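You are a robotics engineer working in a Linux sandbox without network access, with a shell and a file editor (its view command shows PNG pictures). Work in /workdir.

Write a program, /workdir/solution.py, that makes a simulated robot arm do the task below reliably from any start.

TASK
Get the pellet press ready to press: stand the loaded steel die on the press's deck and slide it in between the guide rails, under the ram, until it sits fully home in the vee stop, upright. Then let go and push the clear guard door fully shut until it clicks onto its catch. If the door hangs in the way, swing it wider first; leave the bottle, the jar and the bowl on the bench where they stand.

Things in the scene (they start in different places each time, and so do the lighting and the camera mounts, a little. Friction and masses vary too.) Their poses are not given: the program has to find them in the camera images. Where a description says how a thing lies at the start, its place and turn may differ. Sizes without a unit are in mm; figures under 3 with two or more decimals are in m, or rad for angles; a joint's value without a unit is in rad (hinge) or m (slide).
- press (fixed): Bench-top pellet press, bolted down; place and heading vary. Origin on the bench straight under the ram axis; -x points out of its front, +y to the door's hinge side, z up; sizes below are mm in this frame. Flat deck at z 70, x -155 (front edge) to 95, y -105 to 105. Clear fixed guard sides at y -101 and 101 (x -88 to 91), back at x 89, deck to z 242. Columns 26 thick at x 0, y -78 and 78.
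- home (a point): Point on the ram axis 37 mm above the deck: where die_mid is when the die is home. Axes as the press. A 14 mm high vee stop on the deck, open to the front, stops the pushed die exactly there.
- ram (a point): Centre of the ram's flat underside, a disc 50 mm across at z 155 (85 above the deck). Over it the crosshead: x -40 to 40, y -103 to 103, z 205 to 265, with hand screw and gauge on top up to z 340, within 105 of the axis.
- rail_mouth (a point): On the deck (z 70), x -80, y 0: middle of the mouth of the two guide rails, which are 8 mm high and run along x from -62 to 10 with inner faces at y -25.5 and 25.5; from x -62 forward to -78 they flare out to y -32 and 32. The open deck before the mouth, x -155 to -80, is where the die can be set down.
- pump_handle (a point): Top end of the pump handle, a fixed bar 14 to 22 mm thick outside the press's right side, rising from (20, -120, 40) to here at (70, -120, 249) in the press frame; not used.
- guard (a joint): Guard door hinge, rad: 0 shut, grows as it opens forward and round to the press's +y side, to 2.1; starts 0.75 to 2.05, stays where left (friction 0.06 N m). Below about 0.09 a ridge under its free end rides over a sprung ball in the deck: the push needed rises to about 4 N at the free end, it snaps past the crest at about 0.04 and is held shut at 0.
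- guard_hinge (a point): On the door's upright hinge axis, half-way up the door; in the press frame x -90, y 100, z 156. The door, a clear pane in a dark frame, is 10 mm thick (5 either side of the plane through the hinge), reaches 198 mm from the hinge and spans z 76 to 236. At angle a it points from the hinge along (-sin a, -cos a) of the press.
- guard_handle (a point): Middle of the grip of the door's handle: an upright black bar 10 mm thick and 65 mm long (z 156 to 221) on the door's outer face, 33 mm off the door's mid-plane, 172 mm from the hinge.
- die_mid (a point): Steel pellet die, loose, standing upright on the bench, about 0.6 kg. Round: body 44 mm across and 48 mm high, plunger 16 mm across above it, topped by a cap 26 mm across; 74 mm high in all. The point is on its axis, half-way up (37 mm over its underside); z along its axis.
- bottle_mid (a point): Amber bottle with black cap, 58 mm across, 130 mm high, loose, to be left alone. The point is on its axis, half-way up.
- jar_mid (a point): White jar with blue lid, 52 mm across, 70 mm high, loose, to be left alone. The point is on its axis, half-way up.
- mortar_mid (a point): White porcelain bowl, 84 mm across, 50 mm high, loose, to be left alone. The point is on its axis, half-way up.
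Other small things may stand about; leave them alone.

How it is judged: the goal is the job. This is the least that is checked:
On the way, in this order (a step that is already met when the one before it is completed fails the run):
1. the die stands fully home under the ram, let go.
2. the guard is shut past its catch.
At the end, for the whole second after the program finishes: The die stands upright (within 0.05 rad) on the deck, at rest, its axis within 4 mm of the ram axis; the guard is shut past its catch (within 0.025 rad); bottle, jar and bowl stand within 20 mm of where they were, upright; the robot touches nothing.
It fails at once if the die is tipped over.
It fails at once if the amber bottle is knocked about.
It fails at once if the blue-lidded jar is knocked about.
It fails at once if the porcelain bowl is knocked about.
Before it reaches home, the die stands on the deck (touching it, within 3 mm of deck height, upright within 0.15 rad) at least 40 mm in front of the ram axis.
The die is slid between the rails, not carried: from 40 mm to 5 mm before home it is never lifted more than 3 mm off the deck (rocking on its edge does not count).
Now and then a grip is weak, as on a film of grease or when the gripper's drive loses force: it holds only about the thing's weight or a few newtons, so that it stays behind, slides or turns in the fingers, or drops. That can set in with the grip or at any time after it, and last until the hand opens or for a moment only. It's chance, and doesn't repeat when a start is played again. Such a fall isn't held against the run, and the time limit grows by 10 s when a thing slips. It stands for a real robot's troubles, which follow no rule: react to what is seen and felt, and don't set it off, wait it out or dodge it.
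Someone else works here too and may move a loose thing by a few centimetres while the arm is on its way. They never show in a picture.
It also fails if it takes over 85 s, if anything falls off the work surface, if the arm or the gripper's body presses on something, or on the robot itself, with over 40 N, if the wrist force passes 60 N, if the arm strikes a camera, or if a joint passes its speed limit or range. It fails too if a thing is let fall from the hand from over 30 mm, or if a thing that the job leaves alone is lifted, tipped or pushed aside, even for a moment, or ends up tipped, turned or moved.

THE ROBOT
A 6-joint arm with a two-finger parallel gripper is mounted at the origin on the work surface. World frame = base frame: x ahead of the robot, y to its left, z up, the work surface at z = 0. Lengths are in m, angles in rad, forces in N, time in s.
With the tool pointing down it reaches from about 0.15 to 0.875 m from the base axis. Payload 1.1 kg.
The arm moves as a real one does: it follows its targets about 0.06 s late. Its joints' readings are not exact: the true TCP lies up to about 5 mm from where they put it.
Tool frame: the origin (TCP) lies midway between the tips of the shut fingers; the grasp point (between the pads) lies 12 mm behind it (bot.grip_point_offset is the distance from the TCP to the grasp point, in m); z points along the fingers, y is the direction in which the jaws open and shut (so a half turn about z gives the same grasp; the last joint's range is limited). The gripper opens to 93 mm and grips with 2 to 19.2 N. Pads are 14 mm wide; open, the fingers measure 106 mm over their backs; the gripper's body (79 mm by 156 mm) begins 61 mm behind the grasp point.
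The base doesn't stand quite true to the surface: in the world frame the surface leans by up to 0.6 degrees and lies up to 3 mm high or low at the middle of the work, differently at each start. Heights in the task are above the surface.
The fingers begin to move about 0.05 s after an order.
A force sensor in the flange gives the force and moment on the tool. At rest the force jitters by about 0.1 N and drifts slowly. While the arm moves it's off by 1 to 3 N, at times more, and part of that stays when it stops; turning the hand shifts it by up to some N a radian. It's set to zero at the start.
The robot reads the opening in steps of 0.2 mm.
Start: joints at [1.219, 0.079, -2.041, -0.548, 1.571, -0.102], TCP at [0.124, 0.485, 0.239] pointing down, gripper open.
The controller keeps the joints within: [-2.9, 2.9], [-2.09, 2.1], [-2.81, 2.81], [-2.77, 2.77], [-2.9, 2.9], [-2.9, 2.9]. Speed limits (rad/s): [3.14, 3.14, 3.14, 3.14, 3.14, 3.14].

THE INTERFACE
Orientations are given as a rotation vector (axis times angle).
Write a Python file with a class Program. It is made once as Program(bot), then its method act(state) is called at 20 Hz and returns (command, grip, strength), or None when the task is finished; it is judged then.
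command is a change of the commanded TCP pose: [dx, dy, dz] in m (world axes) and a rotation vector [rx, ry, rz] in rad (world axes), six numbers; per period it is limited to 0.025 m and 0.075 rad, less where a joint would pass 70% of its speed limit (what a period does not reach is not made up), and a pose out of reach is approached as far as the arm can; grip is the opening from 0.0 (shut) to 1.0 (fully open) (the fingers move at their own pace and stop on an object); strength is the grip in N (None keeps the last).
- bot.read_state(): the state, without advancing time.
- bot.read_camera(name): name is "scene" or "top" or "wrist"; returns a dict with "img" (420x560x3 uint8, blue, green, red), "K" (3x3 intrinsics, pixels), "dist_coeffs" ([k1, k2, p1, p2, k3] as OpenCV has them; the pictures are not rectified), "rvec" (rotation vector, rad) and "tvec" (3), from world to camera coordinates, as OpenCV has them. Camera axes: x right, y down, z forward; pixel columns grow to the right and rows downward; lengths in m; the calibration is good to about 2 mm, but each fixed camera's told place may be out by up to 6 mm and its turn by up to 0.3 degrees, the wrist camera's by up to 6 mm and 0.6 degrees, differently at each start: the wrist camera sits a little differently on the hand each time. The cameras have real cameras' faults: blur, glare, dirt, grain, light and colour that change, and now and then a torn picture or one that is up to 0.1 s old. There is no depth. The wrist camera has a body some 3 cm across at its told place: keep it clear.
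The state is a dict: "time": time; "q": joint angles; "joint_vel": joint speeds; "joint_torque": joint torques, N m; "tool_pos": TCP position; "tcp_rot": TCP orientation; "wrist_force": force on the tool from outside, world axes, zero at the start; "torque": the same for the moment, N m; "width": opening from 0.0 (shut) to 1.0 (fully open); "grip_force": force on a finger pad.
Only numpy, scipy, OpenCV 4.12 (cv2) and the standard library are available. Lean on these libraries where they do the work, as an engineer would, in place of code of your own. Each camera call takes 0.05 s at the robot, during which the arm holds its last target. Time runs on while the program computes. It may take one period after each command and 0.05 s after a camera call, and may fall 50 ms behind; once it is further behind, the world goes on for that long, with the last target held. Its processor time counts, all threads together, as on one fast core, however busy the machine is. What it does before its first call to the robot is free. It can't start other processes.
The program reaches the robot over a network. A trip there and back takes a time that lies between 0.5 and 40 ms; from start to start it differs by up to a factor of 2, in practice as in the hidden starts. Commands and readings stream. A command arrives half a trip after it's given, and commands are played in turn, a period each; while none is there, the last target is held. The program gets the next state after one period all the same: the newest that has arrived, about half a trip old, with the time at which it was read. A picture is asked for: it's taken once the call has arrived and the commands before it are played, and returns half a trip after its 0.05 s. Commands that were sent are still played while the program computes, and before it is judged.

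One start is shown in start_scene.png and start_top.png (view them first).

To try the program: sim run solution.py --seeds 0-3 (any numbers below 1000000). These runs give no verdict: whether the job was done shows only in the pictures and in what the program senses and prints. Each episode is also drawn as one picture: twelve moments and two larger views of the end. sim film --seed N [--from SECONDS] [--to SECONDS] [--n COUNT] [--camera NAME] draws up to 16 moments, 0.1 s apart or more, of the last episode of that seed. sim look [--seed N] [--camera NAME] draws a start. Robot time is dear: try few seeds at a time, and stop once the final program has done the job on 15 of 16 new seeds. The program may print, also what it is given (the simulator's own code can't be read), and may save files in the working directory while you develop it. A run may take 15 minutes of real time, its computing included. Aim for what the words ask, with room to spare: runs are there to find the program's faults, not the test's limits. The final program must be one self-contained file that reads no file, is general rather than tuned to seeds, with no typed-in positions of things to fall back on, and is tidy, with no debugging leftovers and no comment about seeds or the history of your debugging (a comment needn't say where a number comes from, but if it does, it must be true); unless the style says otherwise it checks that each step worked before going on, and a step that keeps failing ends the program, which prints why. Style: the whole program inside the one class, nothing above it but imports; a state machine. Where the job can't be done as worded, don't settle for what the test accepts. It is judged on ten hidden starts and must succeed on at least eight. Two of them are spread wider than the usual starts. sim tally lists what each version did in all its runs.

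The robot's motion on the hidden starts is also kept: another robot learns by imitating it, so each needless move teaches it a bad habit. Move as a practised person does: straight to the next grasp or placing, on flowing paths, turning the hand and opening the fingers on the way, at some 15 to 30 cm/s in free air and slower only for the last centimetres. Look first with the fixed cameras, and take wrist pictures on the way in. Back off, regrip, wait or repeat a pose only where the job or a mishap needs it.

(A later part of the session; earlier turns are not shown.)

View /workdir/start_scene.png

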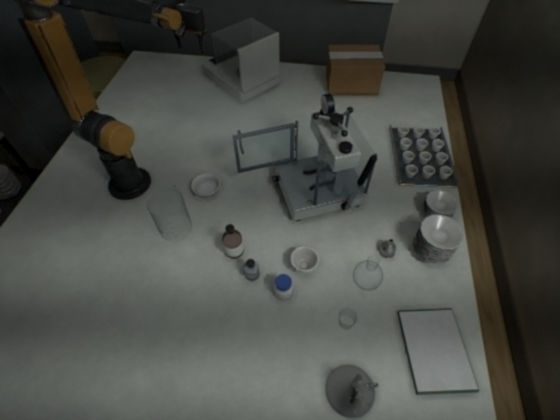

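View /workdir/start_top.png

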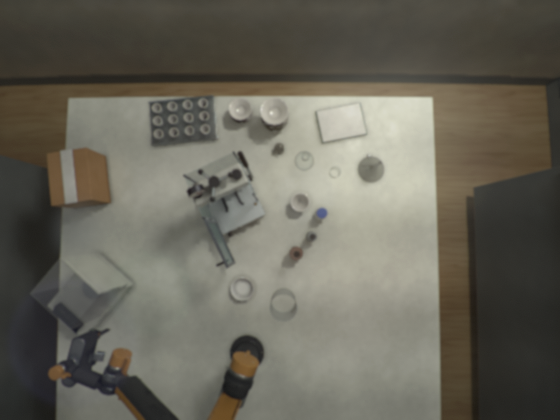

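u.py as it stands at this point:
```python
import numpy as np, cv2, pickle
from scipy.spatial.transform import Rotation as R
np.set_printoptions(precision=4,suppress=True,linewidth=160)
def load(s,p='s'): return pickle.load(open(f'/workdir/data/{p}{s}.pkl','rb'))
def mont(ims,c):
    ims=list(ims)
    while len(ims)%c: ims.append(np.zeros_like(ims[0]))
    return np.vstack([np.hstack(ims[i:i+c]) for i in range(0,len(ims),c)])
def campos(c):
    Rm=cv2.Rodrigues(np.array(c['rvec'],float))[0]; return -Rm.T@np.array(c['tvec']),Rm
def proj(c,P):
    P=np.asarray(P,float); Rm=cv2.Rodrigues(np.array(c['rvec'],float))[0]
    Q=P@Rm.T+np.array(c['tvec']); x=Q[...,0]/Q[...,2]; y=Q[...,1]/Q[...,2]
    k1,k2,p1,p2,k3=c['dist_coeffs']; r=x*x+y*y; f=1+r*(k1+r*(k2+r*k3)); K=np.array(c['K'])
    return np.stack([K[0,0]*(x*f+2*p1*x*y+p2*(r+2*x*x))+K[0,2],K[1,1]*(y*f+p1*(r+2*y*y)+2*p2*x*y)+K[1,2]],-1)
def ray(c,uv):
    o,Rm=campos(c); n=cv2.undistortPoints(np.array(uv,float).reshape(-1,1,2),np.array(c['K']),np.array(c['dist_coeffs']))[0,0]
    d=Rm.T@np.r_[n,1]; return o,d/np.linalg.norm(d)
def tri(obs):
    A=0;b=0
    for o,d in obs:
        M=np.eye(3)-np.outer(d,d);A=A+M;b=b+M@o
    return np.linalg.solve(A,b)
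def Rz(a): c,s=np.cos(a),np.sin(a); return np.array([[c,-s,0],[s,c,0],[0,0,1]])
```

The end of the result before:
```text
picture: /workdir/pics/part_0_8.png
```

```bash
cd /workdir; cat > solution.py <<'E'
from collections import Counter

import cv2
import numpy as np
from scipy.ndimage import map_coordinates
from scipy.optimize import least_squares, minimize
from scipy.spatial.transform import Rotation


class Program:
    """Loads the die into the pellet press and shuts the guard.

    A state machine: each state is a generator that yields one command per period and returns the next state.

        survey -> [open_door] -> approach -> grasp -> carry -> set_down -> slide -> release -> shut_door

    Mishaps lead through put_back, search or regrip and from there into that chain again.

    A pose is (x, y, z, yaw, tilt): the grasp point, the heading of the hand's camera side, and how far the
    fingers lean from straight down towards that heading. A frame is (x, y, z, heading).
    """

    PERIOD = 0.05
    TRAVEL = 0.28           # speed in free air
    ACCEL = 0.9
    LEVER = 0.22            # path length that one radian of turning counts for
    MAX_VISITS = 4          # of any one state

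    STROKE = 0.093
    OPEN = 0.074            # finger gap for passing the die
    FIRM, LIGHT = 19.2, 5.0  # in a light grip the pads swivel on the standing die

    DECK = 0.070
    GRASP_HEIGHT = 0.032    # over the die's underside
    STEEP = 0.15            # tilt for picking: keeps the wrist above the things on the bench
    FLAT = 1.02             # tilt at home: keeps hand and camera clear of ram and crosshead
    SET_DOWN_X = -0.121
    FLAT_X = -0.028         # the hand is flat by the time the die gets here
    DOOR_Z = 0.222          # grasp point when the shut fingers push the door
    MARGIN = 0.02           # clearance that is good enough

    def __init__(self, bot):
        cv2.setNumThreads(1)
        self.bot = bot
        self.state = None
        self.pose = None                # last commanded
        self.speed = 0.0
        self.opening = self.STROKE
        self.strength = self.FIRM
        self.mount = np.zeros(4)        # wrist camera's shift and roll against its told place
        self.press = None               # frame
        self.door = None                # angle
        self.door_needed = None         # least angle that lets the arm by
        self.die = None                 # centre of its underside
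        self.obstacles = []             # upright cylinders (x, y, radius, top)
        self.visits = Counter()
        self.running = self.survey()

    def act(self, state):
        self.state = state
        while True:
            try:
                return next(self.running)
            except StopIteration as done:
                if done.value is None:
                    return None
                self.running = done.value()

    def again(self, state, why):
        """Reports a failed step and names the state that mends it, or None once that has been tried enough."""
        self.visits[state.__name__] += 1
        if self.visits[state.__name__] >= self.MAX_VISITS:
            print(f"Giving up: {why}.")
            return None
        print(f"{self.state['time']:.1f} s: {why}; going to {state.__name__}.")
        return state

    # ------------------------------------------------------------------ states

    def survey(self):
        """Finds everything with the fixed cameras and calibrates the wrist camera on the open fingers."""
        self.pose = self.measured_pose()
        yield self.send(self.pose)
        views = [self.look("scene"), self.look("top")]
        if not self.find_press(views):
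            return self.again(self.survey, "the press is not seen")
        if not self.find_loose_things(views):
            return self.again(self.survey, "the die is not seen")
        if not self.calibrate_wrist(self.look("wrist")):
            return self.again(self.survey, "the wrist camera does not show the fingers")
        self.door_needed = self.least_door_angle()
        return self.open_door if self.door < self.door_needed else self.approach

    def open_door(self):
        """Dips the shut fingers behind the door and swings it wide."""
        self.opening = 0.0
        wide = self.door_needed + 0.13

        def at(angle, gap, z):
            return self.on_press(*self.door_point(angle, 0.165, -gap), z, 0.25, 0.25)

        swing = [at(a, 0.012, self.DOOR_Z) for a in np.linspace(self.door, wide, 6)[1:]]
        over = [at(self.door, 0.038, 0.29)]
        if self.pose[2] < 0.28:
            over.insert(0, np.r_[0.6 * self.pose[:2] + 0.4 * over[0][:2], 0.30, 0.6 * self.pose[3:] + 0.4 * over[0][3:]])
        yield from self.glide([*over, at(self.door, 0.038, self.DOOR_Z), *swing], slow_end=(0.04, 0.12))
        self.door, _ = self.find_door([self.look("scene"), self.look("top")], self.door - 0.1, 2.15)
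        if self.door < self.door_needed:
            yield from self.glide([at(wide, 0.03, 0.29)])
            return self.again(self.open_door, "the door is still in the way")
        return self.approach

    def approach(self):
        """Travels to just above the die and finds it exactly with the wrist camera."""
        self.opening = self.OPEN
        hover = self.plan_grasp() + [0, 0, 0.078, 0, 0]
        yield from self.glide(self.plan_travel(hover), end_speed=0.08)
        if not self.sight_die(self.die, 0.06):
            return self.again(self.search, "the die is not where it was seen")
        return self.grasp

    def grasp(self):
        """Comes down around the die's body, grips it and lifts it off."""
        target = self.plan_grasp()
        above = np.r_[target[:2], self.pose[2], target[3:]]
        if np.linalg.norm((target - self.pose)[:2]) < 0.012 and abs(target[3] - self.pose[3]) < 0.1:
            above[2] = target[2] + 0.035
        free = self.force()
        if (yield from self.glide([above, target], speed=0.14, until=lambda: self.force()[2] - free[2] > 10)):
            yield from self.glide([self.pose + [0, 0, 0.06, 0, 0]])
            return self.again(self.search, "a finger came down on something")
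        yield from self.grip(self.FIRM)
        if not self.holding():
            return self.again(self.put_back, "the fingers did not close on the die's body")
        return self.carry

    def carry(self):
        """Takes the die to above the deck and finds the rails exactly with the wrist camera."""
        hover = self.on_press(self.SET_DOWN_X - 0.012, -0.004, self.DECK + self.GRASP_HEIGHT + 0.032, 0, self.STEEP)
        if (yield from self.glide(self.plan_carry(hover), end_speed=0.05, until=lambda: not self.holding())):
            if np.linalg.norm(self.measured_pose()[:2] - self.die[:2]) < 0.02:
                return self.again(self.put_back, "the die slipped while being lifted")
            yield from self.wait(3)
            if self.width() > 0.010:
                hover[2] += 0.03
                yield from self.glide(self.plan_carry(hover), speed=0.2, until=lambda: self.width() < 0.010)
            if self.width() < 0.010:
                self.die = np.r_[self.measured_pose()[:2], self.die[2]]
                return self.again(self.search, "the die was dropped")
        if not any(self.sight_rails(self.look("wrist"), self.die_in_hand()) for _ in range(4)):
            print("The rails are not seen; setting the die down by the fixed cameras.")
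        return self.set_down

    def set_down(self):
        """Lowers the die until the deck takes its weight."""
        stand = self.on_press(self.SET_DOWN_X, 0, self.DECK + self.GRASP_HEIGHT, 0, self.STEEP)
        loaded = self.force()
        path = [stand + [0, 0, 0.016, 0, 0], stand - [0, 0, 0.010, 0, 0]]
        landed = yield from self.glide(path, speed=0.09, slow_end=(0.018, 0.035), end_speed=0.03,
                                       until=lambda: self.force()[2] - loaded[2] > 5 or self.width() < 0.010)
        self.die = self.placed(np.array([self.SET_DOWN_X, 0, self.DECK]), self.press)
        if not (landed and self.holding()) or self.measured_pose()[2] - stand[2] > 0.010:
            return self.again(self.regrip, "the die slipped in the fingers")
        return self.slide

    def slide(self):
        """Slides the die along the deck into the vee, the hand swivelling flat to pass under the crosshead."""
        x, y, _ = self.in_press(self.pose[:3])
        z = self.DECK + self.GRASP_HEIGHT
        if x < self.FLAT_X:
            self.strength = self.LIGHT
            line_up = [self.slide_pose(x + 0.004, z)] if abs(y) > 0.004 else []
            if (yield from self.glide([*line_up, self.slide_pose(self.FLAT_X, z)], speed=0.2, end_speed=0.06,
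                                      until=self.jam_guard(12))):
                return self.again(self.regrip, "the die stuck or slipped on its way in")
        self.strength = self.FIRM
        yield from self.glide([self.slide_pose(max(x, -0.012), z - 0.001)], speed=0.08, end_speed=0.025)
        inward, sliding = self.turn(self.press[3])[:, 0], self.force()
        yield from self.glide([self.slide_pose(0.010, z - 0.001)], speed=0.025, end_speed=0.025,
                              until=lambda: (sliding - self.force()) @ inward > 6)
        return self.release

    def release(self):
        """Lets go, draws back and checks that the die is home."""
        self.opening = self.OPEN
        yield from self.wait(1)
        door, quality = self.find_door([self.look("scene"), self.look("top")], self.door - 0.2, self.door + 0.3)
        if quality > 0.1:
            self.door = door
        yield from self.glide([self.slide_pose(-0.060, self.DECK + 0.044)], speed=0.2, end_speed=0.08)
        home = self.placed(np.array([0, 0, self.DECK]), self.press)
        if not self.sight_die(home, 0.05, rails=True):
            self.die = home
            return self.again(self.regrip, "the die is not seen at home")
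        offset = self.in_press(self.die)
        print("home offset", offset)
        if np.hypot(*offset[:2]) > 0.003:
            return self.again(self.regrip, f"the die is {1000 * np.hypot(*offset[:2]):.0f} mm from home")
        return self.shut_door

    def shut_door(self):
        """Reaches over the door, sweeps it shut and presses it home over its catch."""
        def at(angle, gap, z):
            return self.on_press(*self.door_point(angle, 0.132, gap), z, -angle / 3, 0.6 - 0.2 * angle)

        path = [at(self.door, 0.040, self.DOOR_Z)]
        if self.door > 0.3:
            path[:0] = [self.on_press(-0.135, 0, 0.19, 0, 0.5), at(self.door, -0.045, 0.29), at(self.door, 0.042, 0.29)]
        path += [at(a, 0.013, self.DOOR_Z) for a in np.linspace(self.door, min(self.door, 0.12), 10)[1:]]
        for command in self.glide(path, end_speed=0.04):
            if self.pose[2] > 0.18:
                self.opening = 0.0
            yield command
        inward, free = self.turn(self.press[3])[:, 0], self.force()
        yield from self.glide([at(0, 0.0, self.DOOR_Z)], speed=0.035, end_speed=0.03,
                              until=lambda: (free - self.force()) @ inward > 12)
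        yield from self.glide([at(0, 0.045, self.DOOR_Z + 0.02)], speed=0.2)
        self.door = self.sight_door()
        print("door", self.door)
        if self.door > 0.02:
            return self.again(self.shut_door, "the door is not on its catch")
        print(f"Done at {self.state['time']:.1f} s: the die is home and the guard is shut.")
        return None

    def put_back(self):
        """After a bad grip over the die's place: lowers whatever is held, opens and rises for a new look."""
        loaded = self.force()
        if self.width() > 0.010:
            down = np.r_[self.die[:2], self.die[2] + self.GRASP_HEIGHT, self.pose[3:]]
            yield from self.glide([down], speed=0.06, until=lambda: self.force()[2] - loaded[2] > 8)
        self.opening = self.OPEN
        yield from self.wait(5)
        return self.approach

    def search(self):
        """Looks for the die from higher up, around where it was last known."""
        self.opening = self.OPEN
        yield from self.glide([np.r_[self.pose[:2], 0.19, self.pose[3], self.STEEP]])
        near = self.die[:2]
        levels = self.press[2] + np.array([0, self.DECK])
        if not any(self.sight_die(np.r_[near, z], 0.14) for z in levels):
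            return self.again(self.search, "no upright die is seen")
        return self.regrip if self.in_press(self.die)[2] > self.DECK / 2 else self.approach

    def regrip(self):
        """Takes hold of the die anew where it stands on the deck."""
        self.opening = self.OPEN
        yield from self.wait(4)
        x = min(self.in_press(self.pose[:3])[0], 0.0)
        if not self.sight_die(np.r_[self.die[:2], self.press[2] + self.DECK], 0.08):
            yield from self.glide([self.slide_pose(min(x - 0.03, -0.09), self.DECK + 0.07)])
            return self.again(self.search, "the die is not seen on the deck")
        x, y, _ = self.in_press(self.die)
        yield from self.glide([self.slide_pose(x, self.DECK + self.GRASP_HEIGHT, y)], speed=0.12, until=self.jam_guard(12, False))
        yield from self.grip(self.FIRM)
        if not self.holding():
            return self.again(self.regrip, "the fingers did not close on the die's body")
        return self.slide

    # ------------------------------------------------------------------ touch

    def force(self):
        return np.array(self.state["wrist_force"])

    def width(self):
        return self.state["width"] * self.STROKE

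    def holding(self):
        """Whether the fingers are on the die's body."""
        return 0.040 < self.width() < 0.047

    def jam_guard(self, limit, held=True):
        start = self.force()
        return lambda: np.linalg.norm(self.force() - start) > limit or (held and not self.holding())

    def grip(self, strength):
        """Shuts the fingers and waits until they have come to rest."""
        self.opening, self.strength = 0.0, strength
        for tick in range(16):
            before = self.width()
            yield self.send(self.pose)
            if tick > 2 and self.width() < 0.05 and abs(self.width() - before) < 0.0005:
                return

    # ------------------------------------------------------------------ geometry

    @staticmethod
    def turn(angle):
        c, s = np.cos(angle), np.sin(angle)
        return np.array([[c, -s, 0], [s, c, 0], [0, 0, 1]])

    def placed(self, points, frame):
        return points @ self.turn(frame[3]).T + frame[:3]

    def in_press(self, points):
        return (points - self.press[:3]) @ self.turn(self.press[3])

    def on_press(self, x, y, z, yaw, tilt):
        """A pose given in the press's frame, in the world."""
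        return np.r_[self.placed(np.array([x, y, z]), self.press), self.press[3] + yaw, tilt]

    def slide_pose(self, x, z, y=0.0):
        """The pose at x over the deck: the deeper in the press, the flatter the hand."""
        return self.on_press(x, y, z, 0, np.interp(x, [self.SET_DOWN_X, self.FLAT_X], [self.STEEP, self.FLAT]))

    @staticmethod
    def door_point(angle, reach, gap=0.0):
        """Press x, y of the point at reach from the hinge and gap outside the door's mid-plane."""
        s, c = np.sin(angle), np.cos(angle)
        return -0.090 - reach * s - gap * c, 0.100 - reach * c + gap * s

    @staticmethod
    def hand_axes(pose):
        return Rotation.from_euler("ZY", pose[..., 3:] * [1, -1]).as_matrix() * [1, -1, -1]

    def measured_pose(self):
        axes = Rotation.from_rotvec(self.state["tcp_rot"]).as_matrix()
        point = self.state["tool_pos"] - self.bot.grip_point_offset * axes[:, 2]
        return np.r_[point, np.arctan2(axes[0, 1], -axes[1, 1]), np.arctan2(axes[2, 0], -axes[2, 2])]

    def on_hand(self, points):
        """Points of the tool frame, in the world."""
        return points @ Rotation.from_rotvec(self.state["tcp_rot"]).as_matrix().T + self.state["tool_pos"]

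    def die_in_hand(self):
        return self.measured_pose()[:3] - [0, 0, self.GRASP_HEIGHT]

    # ------------------------------------------------------------------ motion

    def send(self, pose):
        old, new = self.hand_axes(self.pose), self.hand_axes(pose)
        shift = pose[:3] - self.pose[:3] + self.bot.grip_point_offset * (new[:, 2] - old[:, 2])
        self.pose = pose
        return np.r_[shift, Rotation.from_matrix(new @ old.T).as_rotvec()], self.opening / self.STROKE, self.strength

    def wait(self, periods):
        self.speed = 0.0
        for _ in range(periods):
            yield self.send(self.pose)

    def rounded(self, corners, step=0.003, blend=0.08):
        """Arc lengths and evenly spaced poses along the path from the present pose, its corners rounded."""
        scale = np.array([1, 1, 1, self.LEVER, self.LEVER])
        corners = np.array([self.pose, *corners]) * scale
        t = np.linspace(0, 1, 16)[:, None]
        points = [corners[:1]]
        for before, corner, after in zip(corners, corners[1:], corners[2:]):
            a, b = (corner + leg * min(0.5, blend / (np.linalg.norm(leg) + 1e-9)) for leg in (before - corner, after - corner))
            points.append((1 - t) ** 2 * a + 2 * t * (1 - t) * corner + t ** 2 * b)
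        points = np.vstack(points + [corners[-1:]])
        along = np.r_[0, np.cumsum(np.linalg.norm(np.diff(points, axis=0), axis=1))]
        even = np.linspace(0, along[-1], int(along[-1] / step) + 3)
        return even, np.column_stack([np.interp(even, along, c) for c in points.T]) / scale

    def glide(self, corners, speed=TRAVEL, end_speed=0.0, slow_end=(0.0, TRAVEL), until=None):
        """Follows a rounded path, the last slow_end[0] of it at slow_end[1]. Returns True if until() stopped it."""
        along, path = self.rounded(corners)
        bend = np.linalg.norm(np.diff(path[:, :3], 2, axis=0), axis=1) / max(along[1], 1e-6) ** 2
        limit = np.r_[speed, np.minimum(speed, np.sqrt(1.5 * self.ACCEL / (bend + 1e-6))), end_speed]
        limit = np.minimum(limit, np.where(along > along[-1] - slow_end[0], slow_end[1], speed))
        braking = 2 * self.ACCEL * along
        limit = np.sqrt(np.maximum(np.minimum.accumulate((limit ** 2 + braking)[::-1])[::-1] - braking, 0))
        done = 0.0
        while done < along[-1]:
            if until and until():
                self.speed = 0.0
                return True
            allowed = np.interp(done + 0.5 * self.speed * self.PERIOD, along, limit)
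            self.speed = max(min(self.speed + self.ACCEL * self.PERIOD, allowed), 0.02)
            done += self.speed * self.PERIOD
            yield self.send(np.array([np.interp(done, along, c) for c in path.T]))
        self.speed = min(self.speed, end_speed)
        return False

    # ------------------------------------------------------------------ planning

    def arm_spheres(self, poses, gap, loaded=False):
        """Centres (pose, sphere, 3) and radii of spheres that cover fingers, hand, camera, wrist and a held die."""
        half = 500 * gap
        hand = [(0, s * (half + y), z, r) for s in (-1, 1) for y, z, r in ((2, 6, 7), (2, -8, 8), (8, -28, 13), (10, -48, 14))]
        hand += [(x, y, z, 20) for x in (-19, 19) for y in (-58, -20, 20, 58) for z in (-81, -118)]
        hand += [(69, -8, -130, 18), (0, 0, -190, 32)] + loaded * [(0, 0, 14, 28)]
        hand = np.array(hand) / 1000
        axes = self.hand_axes(poses)
        centres = poses[:, None, :3] + np.einsum("nij,kj->nki", axes, hand[:, :3])
        # From joint 5 a link runs square to the fingers, in the arm's upright plane, to joint 4's housing.
        joint5 = poses[:, :3] - 0.190 * axes[:, :, 2]
        swing = np.arctan2(joint5[:, 1], joint5[:, 0]) - np.arcsin(0.051 / np.hypot(*joint5[:, :2].T))
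        right = np.column_stack([np.sin(swing), -np.cos(swing), 0 * swing])
        link = np.cross(axes[:, :, 2], right)
        link *= -0.148 / np.linalg.norm(link, axis=1, keepdims=True)
        wrist = np.array([(0.35, 0, 0.024), (0.7, 0, 0.024), (1, 0, 0.026), (1, 0.04, 0.036), (1, 0.08, 0.038)])
        behind = joint5[:, None] - wrist[:, :1] * link[:, None] + wrist[:, 1:2] * right[:, None]
        return np.concatenate([centres, behind], 1), np.r_[hand[:, 3], wrist[:, 2]]

    def door_cylinders(self, angle):
        posts = [(reach, 0.0) for reach in np.linspace(0.01, 0.193, 13)] + [(0.172, 0.033)]
        return [(*self.on_press(*self.door_point(angle, *post), 0, 0, 0)[:2], 0.006, 0.238) for post in posts]

    @staticmethod
    def cylinder_clearance(centres, radii, cylinders):
        x, y, radius, top = np.array(cylinders).T
        side = np.hypot(centres[..., :1] - x, centres[..., 1:2] - y) - radius
        over = centres[..., 2:] - top
        gap = np.hypot(np.maximum(side, 0), np.maximum(over, 0)) + np.minimum(np.maximum(side, over), 0)
        return (gap.min(2) - radii).min(1)

    def clearance(self, poses, gap, loaded=False):
        """For each pose, the arm's least distance from the loose things, the door and the press."""
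        centres, radii = self.arm_spheres(poses, gap, loaded)
        least = self.cylinder_clearance(centres, radii, self.obstacles + self.door_cylinders(self.door))
        # Base, the two guard sides, crosshead, hand screw and gauge, pump handle.
        low, high = np.array([((-155, -105, 0), (95, 105, 70)), ((-90, -105, 0), (95, -97, 242)), ((-90, 97, 0), (95, 105, 242)),
                              ((-40, -103, 0), (40, 103, 265)), ((-62, -75, 265), (62, 105, 340)), ((5, -135, 0), (82, -105, 255))]
                             ).transpose(1, 0, 2) / 1000
        local = self.in_press(centres)[:, :, None]
        outside = np.linalg.norm(np.maximum(np.maximum(low - local, local - high), 0), axis=3)
        return np.minimum(least, (outside.min(2) - radii).min(1))

    def least_door_angle(self):
        poses = np.array([self.slide_pose(x, self.DECK + self.GRASP_HEIGHT) for x in np.linspace(-0.135, 0, 8)])
        spheres = self.arm_spheres(poses, self.OPEN)
        for angle in np.arange(1.3, 1.9, 0.02):
            if self.cylinder_clearance(*spheres, self.door_cylinders(angle)).min() > 0.013:
                break
        return angle

    def plan_grasp(self):
        """The grasp pose that is clear of the neighbours and asks for the least turning."""
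        low = self.pose[2] < 0.16
        natural = self.pose[3] if low else self.press[3]
        yaws = natural + np.linspace(-1.8, 1.8, 37)
        poses = np.array([np.r_[self.die + [0, 0, self.GRASP_HEIGHT], yaw, self.STEEP] for yaw in yaws])
        room = np.minimum(self.clearance(poses, self.OPEN), self.clearance(poses + [0, 0, 0.035, 0, 0], self.OPEN))
        twist = np.abs(yaws - np.arctan2(self.die[1], self.die[0]))
        merit = np.minimum(room, self.MARGIN) - (0.02 if low else 0.004) * np.abs(yaws - natural) - (twist > 2.3)
        print("grasp room", room[merit.argmax()].round(3), "yaw", (yaws[merit.argmax()] - self.press[3]).round(2))
        return poses[merit.argmax()]

    def best_route(self, routes, gap, loaded=False):
        """Of several lists of corners, the shortest that keeps the margin, or else the one with most room."""
        paths = [self.rounded(route, step=0.025) for route in routes]
        room = np.split(self.clearance(np.vstack([poses for _, poses in paths]), gap, loaded),
                        np.cumsum([len(poses) for _, poses in paths])[:-1])
        merit = [min(r[1:-1].min(), self.MARGIN) - 0.02 * along[-1] for r, (along, _) in zip(room, paths)]
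        print("route", np.argmax(merit), "room", room[np.argmax(merit)].min().round(3))
        return routes[np.argmax(merit)]

    def plan_travel(self, hover):
        """Corners for the empty hand's way to a pose above the die."""
        if np.linalg.norm((hover - self.pose)[:2]) < 0.08:
            return [np.r_[self.pose[:2], max(self.pose[2], hover[2]), self.pose[3:]], hover]
        routes = []
        for ahead, z in ((0.0, 0.0), (0.0, 0.30), (0.06, 0.30), (0.12, 0.32)):
            for top in (0.19, 0.24):
                via = self.pose + 0.4 * (hover - self.pose)
                via[:2] -= ahead * self.turn(self.press[3])[:2, 0]
                via[2] = z or 0.6 * self.pose[2] + 0.4 * top
                routes.append([via, np.r_[hover[:2], top, hover[3:]], hover])
        return self.best_route(routes, self.OPEN)

    def plan_carry(self, hover):
        """Corners for the loaded hand's way to a pose above the deck."""
        routes = []
        for z in np.maximum((0.145, 0.20, 0.225), hover[2] + 0.008):
            up = np.r_[self.pose[:2], max(z, self.pose[2]), self.pose[3:]]
            for x, y in ((-0.15, -0.05), (-0.165, -0.12), (-0.20, -0.10), (-0.27, -0.10)):
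                routes.append([up, self.on_press(x, y, z, 0.1 * (up[3] - hover[3]), self.STEEP), hover])
        return self.best_route(routes, 0.044, loaded=True)

    # ------------------------------------------------------------------ pictures

    def look(self, name):
        """A picture with its calibration; "grey" is log brightness, so contrast does not depend on the light."""
        shot = self.bot.read_camera(name)
        grey = cv2.cvtColor(cv2.medianBlur(shot["img"], 3) if name == "wrist" else shot["img"], cv2.COLOR_BGR2GRAY)
        view = {"img": shot["img"], "grey": np.log(cv2.GaussianBlur(grey.astype(np.float32), (0, 0), 0.7) + 5),
                "K": np.array(shot["K"], float), "dist": np.array(shot["dist_coeffs"], float),
                "R": Rotation.from_rotvec(shot["rvec"]).as_matrix(), "t": np.array(shot["tvec"], float)}
        return self.remounted(view, self.mount) if name == "wrist" else view

    def remounted(self, view, mount):
        roll = self.turn(mount[3])
        return {**view, "R": roll @ view["R"], "t": roll @ view["t"] + mount[:3]}

    @staticmethod
    def eye(view):
        return -view["R"].T @ view["t"]

    @staticmethod
    def project(view, points):
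        q = points @ view["R"].T + view["t"]
        depth = np.maximum(q[..., 2], 0.02)
        x, y = q[..., 0] / depth, q[..., 1] / depth
        k1, k2, p1, p2, k3 = view["dist"]
        r = np.minimum(x * x + y * y, 2.0)
        f, K = 1 + r * (k1 + r * (k2 + r * k3)), view["K"]
        return np.stack([K[0, 0] * (x * f + 2 * p1 * x * y + p2 * (r + 2 * x * x)) + K[0, 2],
                         K[1, 1] * (y * f + 2 * p2 * x * y + p1 * (r + 2 * y * y)) + K[1, 2]], -1)

    @staticmethod
    def sample(image, pixels):
        return map_coordinates(image, [pixels[..., 1], pixels[..., 0]], order=1, mode="nearest")

    @staticmethod
    def grid(centre, size, step):
        """The x and y values of a grid on the bench, a multiple of four of each."""
        counts = [4 * int(np.ceil(s / step / 4)) for s in size]
        return [c + step * (np.arange(n) - (n - 1) / 2) for c, n in zip(centre, counts)]

    def plan_view(self, view, image, grid, z):
        """The image as it falls on the grid at height z, indexed [x, y]."""
        x, y = np.meshgrid(*(a.reshape(-1, 4).mean(1) for a in grid), indexing="ij")
        pixels = self.project(view, np.dstack([x, y, np.full_like(x, z)])).astype(np.float32)
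        pixels = cv2.resize(pixels, (len(grid[1]), len(grid[0])))
        return cv2.remap(image, pixels, None, cv2.INTER_LINEAR, borderMode=cv2.BORDER_REPLICATE)

    def ring_score(self, view, grid, z, radius, near_side=False):
        """For each grid cell, how well edges follow a level circle about it (1 at best)."""
        step = grid[0][1] - grid[0][0]
        layer = cv2.GaussianBlur(self.plan_view(view, view["grey"], grid, z), (0, 0), 0.5)
        gx, gy = (cv2.Sobel(layer, -1, *order, scale=1 / 8) for order in ((0, 1), (1, 0)))
        energy = gx * gx + gy * gy + 0.025 ** 2
        n = int(radius / step + 3)
        i, j = np.mgrid[-n:n + 1, -n:n + 1]
        bearing = np.arctan2(j, i)
        weight = np.exp(-0.5 * ((np.hypot(i, j) - radius / step) / 0.6) ** 2)
        if near_side:
            dx, dy = self.eye(view)[:2] - [grid[0].mean(), grid[1].mean()]
            weight *= np.cos(bearing - np.arctan2(dy, dx)) > -0.3
        weight /= weight.sum()
        return (cv2.filter2D((gx * gx - gy * gy) / energy, -1, weight * np.cos(2 * bearing))
                + cv2.filter2D(2 * gx * gy / energy, -1, weight * np.sin(2 * bearing)))

    def spot_score(self, view, image, grid, z, radius):
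        """For each grid cell, how far the image on a level disc about it exceeds its surroundings."""
        cells = radius / (grid[0][1] - grid[0][0])
        n = int(1.7 * cells) + 1
        distance = np.hypot(*np.mgrid[-n:n + 1, -n:n + 1]) / cells
        inner, outer = distance < 0.85, (distance > 1.15) & (distance < 1.7)
        return cv2.filter2D(self.plan_view(view, image, grid, z), -1, inner / inner.sum() - outer / outer.sum())

    # ------------------------------------------------------------------ fixed cameras

    @staticmethod
    def dark_lines(view):
        disc = cv2.getStructuringElement(cv2.MORPH_ELLIPSE, (11, 11))
        dark = np.tanh(cv2.morphologyEx(view["grey"], cv2.MORPH_BLACKHAT, disc) / 0.6)
        return dark - cv2.blur(dark, (17, 17))

    @staticmethod
    def dotted(*lines):
        """Points in m along lines given as (start in mm, end in mm, count)."""
        return np.vstack([np.linspace(a, b, n) for a, b, n in lines]) / 1000

    def door_frame(self, angle):
        reach, z = self.dotted(((20, 81), (193, 81), 12), ((20, 231), (193, 231), 12), ((193, 95), (193, 217), 8)).T
        x, y = self.door_point(np.asarray(angle)[..., None], reach)
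        return np.stack([x, y, z + 0 * x], -1)

    def find_door(self, views, least, most):
        """The door's angle, from its dark frame, and how clearly that shows."""
        angles = np.arange(least, most, 0.01)
        frames = self.placed(self.door_frame(angles), self.press)
        score = np.mean([self.sample(self.dark_lines(v), self.project(v, frames)).mean(1) for v in views], 0)
        return angles[score.argmax()], score.max()

    def find_press(self, views):
        """Fits the press's dark parts to both pictures, and shifts the two views into agreement."""
        # Guard posts, rails, pump grip, top knob, hand screw with its three balls, valve knob.
        marks = self.dotted(
            ((-86, -101, 110), (-86, -101, 230), 7), ((-86, 101, 110), (-86, 101, 230), 7),
            ((88, -101, 110), (88, -101, 230), 4), ((88, 101, 150), (88, 101, 230), 5),
            ((-62, 30, 76), (-26, 30, 76), 4), ((-62, -30, 76), (-26, -30, 76), 4), ((-72, 34, 76), (-72, -34, 76), 2),
            ((51, -120, 170), (65, -120, 230), 4), ((0, -78, 275), (0, -78, 275), 3), ((0, 0, 315), (0, 0, 315), 3),
            ((52, 30, 315), (-52, 30, 315), 2), ((0, -60, 315), (0, -60, 315), 1), ((-168, 68, 40), (-168, 68, 40), 2))
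        dark = [self.dark_lines(v) for v in views]
        soft = [cv2.GaussianBlur(d, (0, 0), 1.2) for d in dark]
        step, rim = 0.006, 34
        xs, ys = grid = self.grid((0.6, 0.0), (1.0, 1.4), step)
        heights = marks[:, 2].round(3)
        layers = {z: sum(self.plan_view(v, d, grid, z) for v, d in zip(views, soft)) for z in set(heights)}
        found = []
        for heading in np.arange(-1.3, 1.3, 0.05):
            cells = np.round((marks @ self.turn(heading).T)[:, :2] / step).astype(int) + rim
            score = sum(layers[z][i:i + len(xs) - 2 * rim, j:j + len(ys) - 2 * rim] for (i, j), z in zip(cells, heights))
            i, j = np.unravel_index(score.argmax(), score.shape)
            found.append((score[i, j] / len(marks), xs[i + rim], ys[j + rim], 0.0, heading))
        quality, *frame = max(found)
        self.press = np.array(frame)
        door, _ = self.find_door(views, 0.3, 2.2)
        units, signs = np.array([0.01, 0.01, 0.01, 0.05]), (1, -1)

        def misfit(v):
            points = self.placed(np.vstack([marks, self.door_frame(door + 0.05 * v[4])]), self.press + units * v[:4])
            match = sum(self.sample(d, self.project(view, points) + s * v[5:]).mean() for view, d, s in zip(views, dark, signs))
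            return 0.003 * v[5:] @ v[5:] + 0.05 * v[2] ** 2 - match

        v = minimize(misfit, np.zeros(7), method="BFGS", options={"eps": 0.03, "maxiter": 12}).x
        self.press, self.door = self.press + units * v[:4], door + 0.05 * v[4]
        for view, s in zip(views, signs):
            view["K"][:2, 2] += s * v[5:]
        return quality > 0.27

    def find_loose_things(self, views):
        """Finds the jar and the bottle by colour, the die and bowl-like things by their rims."""
        grid = self.grid((0.5, 0.0), (0.72, 1.2), 0.003)
        cells = np.dstack([*np.meshgrid(*grid, indexing="ij"), np.zeros((len(grid[0]), len(grid[1])))])
        local = self.in_press(cells)
        free = (np.abs(local[..., 0] + 0.03) > 0.145) | (np.abs(local[..., 1]) > 0.125)
        free &= np.hypot(cells[..., 0], cells[..., 1]) < 0.86
        colours = [np.log(v["img"].astype(np.float32) + 5) for v in views]

        def rings(z, radius):
            return sum(self.ring_score(v, grid, z, radius) for v in views)

        def spots(mix, z, radius):
            return sum(self.spot_score(v, c @ np.float32(mix), grid, z, radius) for v, c in zip(views, colours))

        def take(score, radius):
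            best = np.unravel_index(np.where(free, score, -np.inf).argmax(), score.shape)
            free[np.linalg.norm(cells - cells[best], axis=2) < radius + 0.015] = False
            return *cells[best][:2], score[best]

        jar = take(spots((1, 0, -1), 0.070, 0.026), 0.026)
        bottle = take(2 * spots((-0.5, -0.5, 1), 0.100, 0.029) + 0.5 * rings(0.100, 0.029), 0.029)
        scene, top = views
        *die, quality = take(sum(w * self.ring_score(v, grid, z, r) for v, w in ((scene, 1.0), (top, 0.5))
                                 for z, r in ((0.072, 0.013), (0.048, 0.022)))
                             + self.ring_score(scene, grid, 0.0, 0.022, near_side=True)
                             + 0.7 * np.minimum(spots((-0.33, -0.33, -0.33), 0.072, 0.012), 0.8), 0.022)
        rims = rings(0.050, 0.042)
        bowls = [take(rims, 0.042) for _ in range(3)]
        self.die = np.r_[die, self.press[2]]
        self.obstacles = [(*jar[:2], 0.026, 0.072), (*bottle[:2], 0.029, 0.108), (*bottle[:2], 0.016, 0.132)]
        self.obstacles += [(x, y, 0.042, 0.052) for x, y, score in bowls if score > 0.6]
        self.dbg = (quality, jar, bottle, bowls, take(sum(w * self.ring_score(v, grid, z, r) for v, w in ((scene, 1.0), (top, 0.5)) for z, r in ((0.072, 0.013), (0.048, 0.022))) + self.ring_score(scene, grid, 0.0, 0.022, near_side=True) + 0.7 * np.minimum(spots((-0.33, -0.33, -0.33), 0.072, 0.012), 0.8), 0.022))
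        return quality > 1.8

    # ------------------------------------------------------------------ wrist camera

    @staticmethod
    def strokes(*lines):
        """Short strokes (stroke, 2, 3) in m along lines given in mm, and their mirror images in y."""
        points = [np.linspace(a, b, n + 1) / 1000 for a, b, n in lines]
        half = np.concatenate([np.stack([p[:-1], p[1:]], 1) for p in points])
        return np.concatenate([half, half[:, ::-1] * [1, -1, 1]])

    @staticmethod
    def circle(centre, z, radius, count=32):
        angles = np.linspace(0, 2 * np.pi, count + 1)
        return centre + np.column_stack([radius * np.cos(angles), radius * np.sin(angles), np.full_like(angles, z)])

    def unhidden(self, view, strokes, solids):
        """The strokes that lie in the picture and are not covered by any of the convex solids."""
        mask = np.zeros(view["grey"].shape, np.float32)
        mask[6:-6, 6:-6] = 1
        for solid in solids:
            cv2.fillConvexPoly(mask, cv2.convexHull(self.project(view, solid).round().astype(np.int32)), 0)
        return strokes[self.sample(mask, self.project(view, strokes.mean(1))) > 0.5]

    def finger_solids(self):
        half = self.width() / 2 - 0.001
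        return [self.on_hand(np.array([(x, s * (half + y), z) for x in (-0.009, 0.009) for y, z in
                                       ((0, 0.001), (0.009, 0.001), (0, -0.07), (0.04, -0.07))])) for s in (-1, 1)]

    def ram_solid(self):
        return np.vstack([self.circle(self.press[:3], z, 0.027, 12) for z in (0.155, 0.2)])

    def fit_outline(self, view, outline, spread, search=0, signed=True):
        """Fits outline(p), strokes in pixels, to the picture's edges; p starts at 0 and is expected within spread.

        With signed, the picture is darker on the left of each stroke. The outline is first looked for within
        search pixels. Returns p and the share of the strokes that lie on an edge.
        """
        def normals(strokes):
            run = strokes[:, 1] - strokes[:, 0]
            return run[:, ::-1] * [-1, 1] / (np.linalg.norm(run, axis=1, keepdims=True) + 1e-9)

        p, shift = np.zeros(len(spread)), np.zeros(2)
        strokes = outline(p)
        if len(strokes) < 12:
            return p, 0.0
        if search:
            padded = cv2.copyMakeBorder(cv2.GaussianBlur(view["grey"], (0, 0), 1.2), *4 * [search], cv2.BORDER_REPLICATE)
            gx, gy = (cv2.Sobel(padded, -1, *order, scale=1 / 8) for order in ((1, 0), (0, 1)))
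            corners = np.clip(strokes.mean(1).round().astype(int), 0, np.array(view["grey"].shape[::-1]) - 1)
            windows = [np.s_[v:v + 2 * search + 1, u:u + 2 * search + 1] for u, v in corners]
            score = sum(np.tanh((nx * gx[w] + ny * gy[w]) / 0.08) for w, (nx, ny) in zip(windows, normals(strokes)))
            shift = np.array(np.unravel_index(score.argmax(), score.shape))[::-1] - search
        for reach in (5, 3, 2):
            normal, middle = normals(strokes), strokes.mean(1) + shift
            offsets = np.arange(-reach - 1, reach + 1.1, 0.25)
            profile = self.sample(view["grey"], middle[:, None] + offsets[:, None] * normal[:, None])
            slope = (profile[:, 8:] - profile[:, :-8]) / 2
            slope = slope if signed else np.abs(slope)
            edge = middle + offsets[4:-4][slope.argmax(1), None] * normal
            strength = np.clip(slope.max(1) / 0.05, 0, 1)

            def distance(q):
                return ((outline(q).mean(1) - edge) * normal).sum(1)

            base = distance(p)
            jacobian = np.column_stack([(distance(p + d) - base) * 10 for d in np.diag(spread) / 10])
            start = np.linalg.lstsq(np.vstack([jacobian * strength[:, None], np.eye(len(p))]),
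                                    -np.r_[base * strength, p / spread], rcond=None)[0]
            full = np.vstack([jacobian * strength[:, None], np.eye(len(p))])
            rest = np.r_[base * strength, p / spread]
            p = p + spread * least_squares(lambda d: full @ d + rest, start, lambda d: full, loss="cauchy", f_scale=0.7, max_nfev=8).x
            strokes, shift = outline(p), 0
        self.last = (strokes, (np.abs(distance(p)) < 1.3) & (strength > 0.3))
        return p, np.mean((np.abs(distance(p)) < 1.3) & (strength > 0.3))

    def calibrate_wrist(self, view):
        """Finds the wrist camera's true place on the hand from the outline of the fully open fingers."""
        fingers = self.on_hand(self.strokes(
            ((7, 52, -2), (7, 53, -28), 10), ((-7, 46.5, -42), (-7, 46.5, -2), 14),
            ((-6, 46.5, -1), (4.5, 46.5, -1), 6), ((6, 47, -0.5), (6.5, 51.5, 0), 4))[:, ::-1])
        mount, match = self.fit_outline(view, lambda p: self.project(self.remounted(view, p), fingers),
                                        np.array([0.005, 0.005, 0.004, 0.006]), search=30)
        print("mount", mount, match)
        if match > 0.5:
            self.mount = mount
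        return match > 0.5

    def sight_rails(self, view, die):
        """Corrects the press's frame from the outer edges of the rails and the vee."""
        solids = self.finger_solids() + [self.ram_solid()]
        solids.append(np.vstack([self.circle(die, z, r, 12) for z, r in ((0, 0.024), (0.048, 0.024), (0.074, 0.015))]))
        edges = self.strokes(((-4, 35.5, 78), (-58, 35.5, 78), 16), ((-59, 35.1, 78), (-74, 41.2, 78), 8),
                             ((-74.6, 40.5, 78), (-77.8, 32.6, 78), 5), ((34, 11.3, 84), (11, 34.3, 84), 8))
        edges = self.in_press(self.unhidden(view, self.placed(edges, self.press), solids))
        change, match = self.fit_outline(view, lambda p: self.project(view, self.placed(edges, self.press + p)),
                                         np.array([0.008, 0.008, 0.005, 0.015]), search=36)
        print("rails", change, match)
        if match > 0.55:
            self.press = self.press + change
        return match > 0.55

    def fit_die(self, view, near, reach):
        """The underside of an upright die within reach of near, and the share of its outline that was seen."""
        grid = self.grid(near[:2], 2 * [2 * reach + 0.05], 0.0015)
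        score = sum(self.ring_score(view, grid, near[2] + z, r) for z, r in ((0.074, 0.013), (0.047, 0.022)))
        score += 0.5 * self.ring_score(view, grid, near[2], 0.022, near_side=True)
        rim = 16
        i, j = np.unravel_index(score[rim:-rim, rim:-rim].argmax(), np.array(score.shape) - 2 * rim)
        centre = np.array([grid[0][i + rim], grid[1][j + rim], near[2]])

        def rim_strokes(z, radius, solids):
            points = self.circle(centre, z, radius)
            return self.unhidden(view, np.stack([points[:-1], points[1:]], 1), solids + self.finger_solids() + [self.ram_solid()])

        cap = np.vstack([self.circle(centre, z, 0.0135, 12) for z in (0.064, 0.074)])
        body = np.vstack([self.circle(centre, z, r, 16) for z, r in ((0.008, 0.021), (0.048, 0.023))])
        edges = np.concatenate([rim_strokes(0.0735, 0.0127, []), rim_strokes(0.047, 0.0216, [cap]), rim_strokes(0.001, 0.0216, [body])])
        change, match = self.fit_outline(view, lambda p: self.project(view, edges + p), np.array([0.004, 0.004, 0.003]), signed=False)
        return centre + change, match

    def sight_die(self, near, reach, rails=False):
        """Updates the die's place from the wrist camera, and with rails the press's from the same picture."""
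        for _ in range(2):
            view = self.look("wrist")
            die, match = self.fit_die(view, near, reach)
            print("die", die - near, match)
            if match > 0.55:
                self.die = die
                if rails:
                    self.sight_rails(view, die)
                return True
        return False

    def sight_door(self):
        """The nearly shut door's angle, from the edges of its top bar."""
        view = self.look("wrist")
        return 0.0
E
cat > off.py <<'E'
from u import *
import time, importlib, solution
class Bot:
    grip_point_offset=.0115
    def read_camera(s,n): return s.shots[n]
def mk(d):
    b=Bot(); b.shots={n:d[n][0] for n in ('scene','top','wrist')}; P=solution.Program(b); P.state=d['state']; P.pose=P.measured_pose(); return P
def draw(view,last,k=2,crop=None):
    im=cv2.resize(np.clip(view['img']*(200/np.percentile(view['img'],95)),0,255).astype('u1'),None,fx=k,fy=k,interpolation=2)
    for l in last:
      for s,ok in zip(*l):
        q=(s.mean(0)+.5)*k-.5; cv2.circle(im,tuple((q*16).round().astype(int)),20,(0,255,0) if ok else (0,0,255),-1,16,4)
    return im
E
cat > t1.py <<'E'
from off import *
ims=[]
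for s in range(24):
    P=mk(load(s)); v=P.look('wrist'); t=time.time();P.calibrate_wrist(v)
    if s in(0,1,4,5,8,15): ims.append(draw(v,[P.last])[480:,200:1050])
print(time.time()-t)
cv2.imwrite('a.png',mont(ims,2))
d=load(8,'r'); P=mk(load(8)); P.calibrate_wrist(P.look('wrist')); ims=[]
for k in (2,3,4,6,8,9,11,13):
    p=d['pics'][k]; P.bot.shots['wrist']=p['shot']; P.state=p['state']; P.press=p['press'].copy(); v=P.look('wrist'); t=time.time()
    near=np.r_[p['die'][:2],0] if k<5 else P.die_in_hand()
    die,m=P.fit_die(v,near,.06); L=[P.last]; print(k,'die',die,die-P.die_in_hand(),m,time.time()-t);t=time.time()
    if k>5: P.sight_rails(v,die); L.append(P.last); print('   ',P.in_press(die),time.time()-t)
    ims.append(draw(v,L)[:,300:820])
cv2.imwrite('b.png',mont(ims,4))
E
python3 t1.py
```

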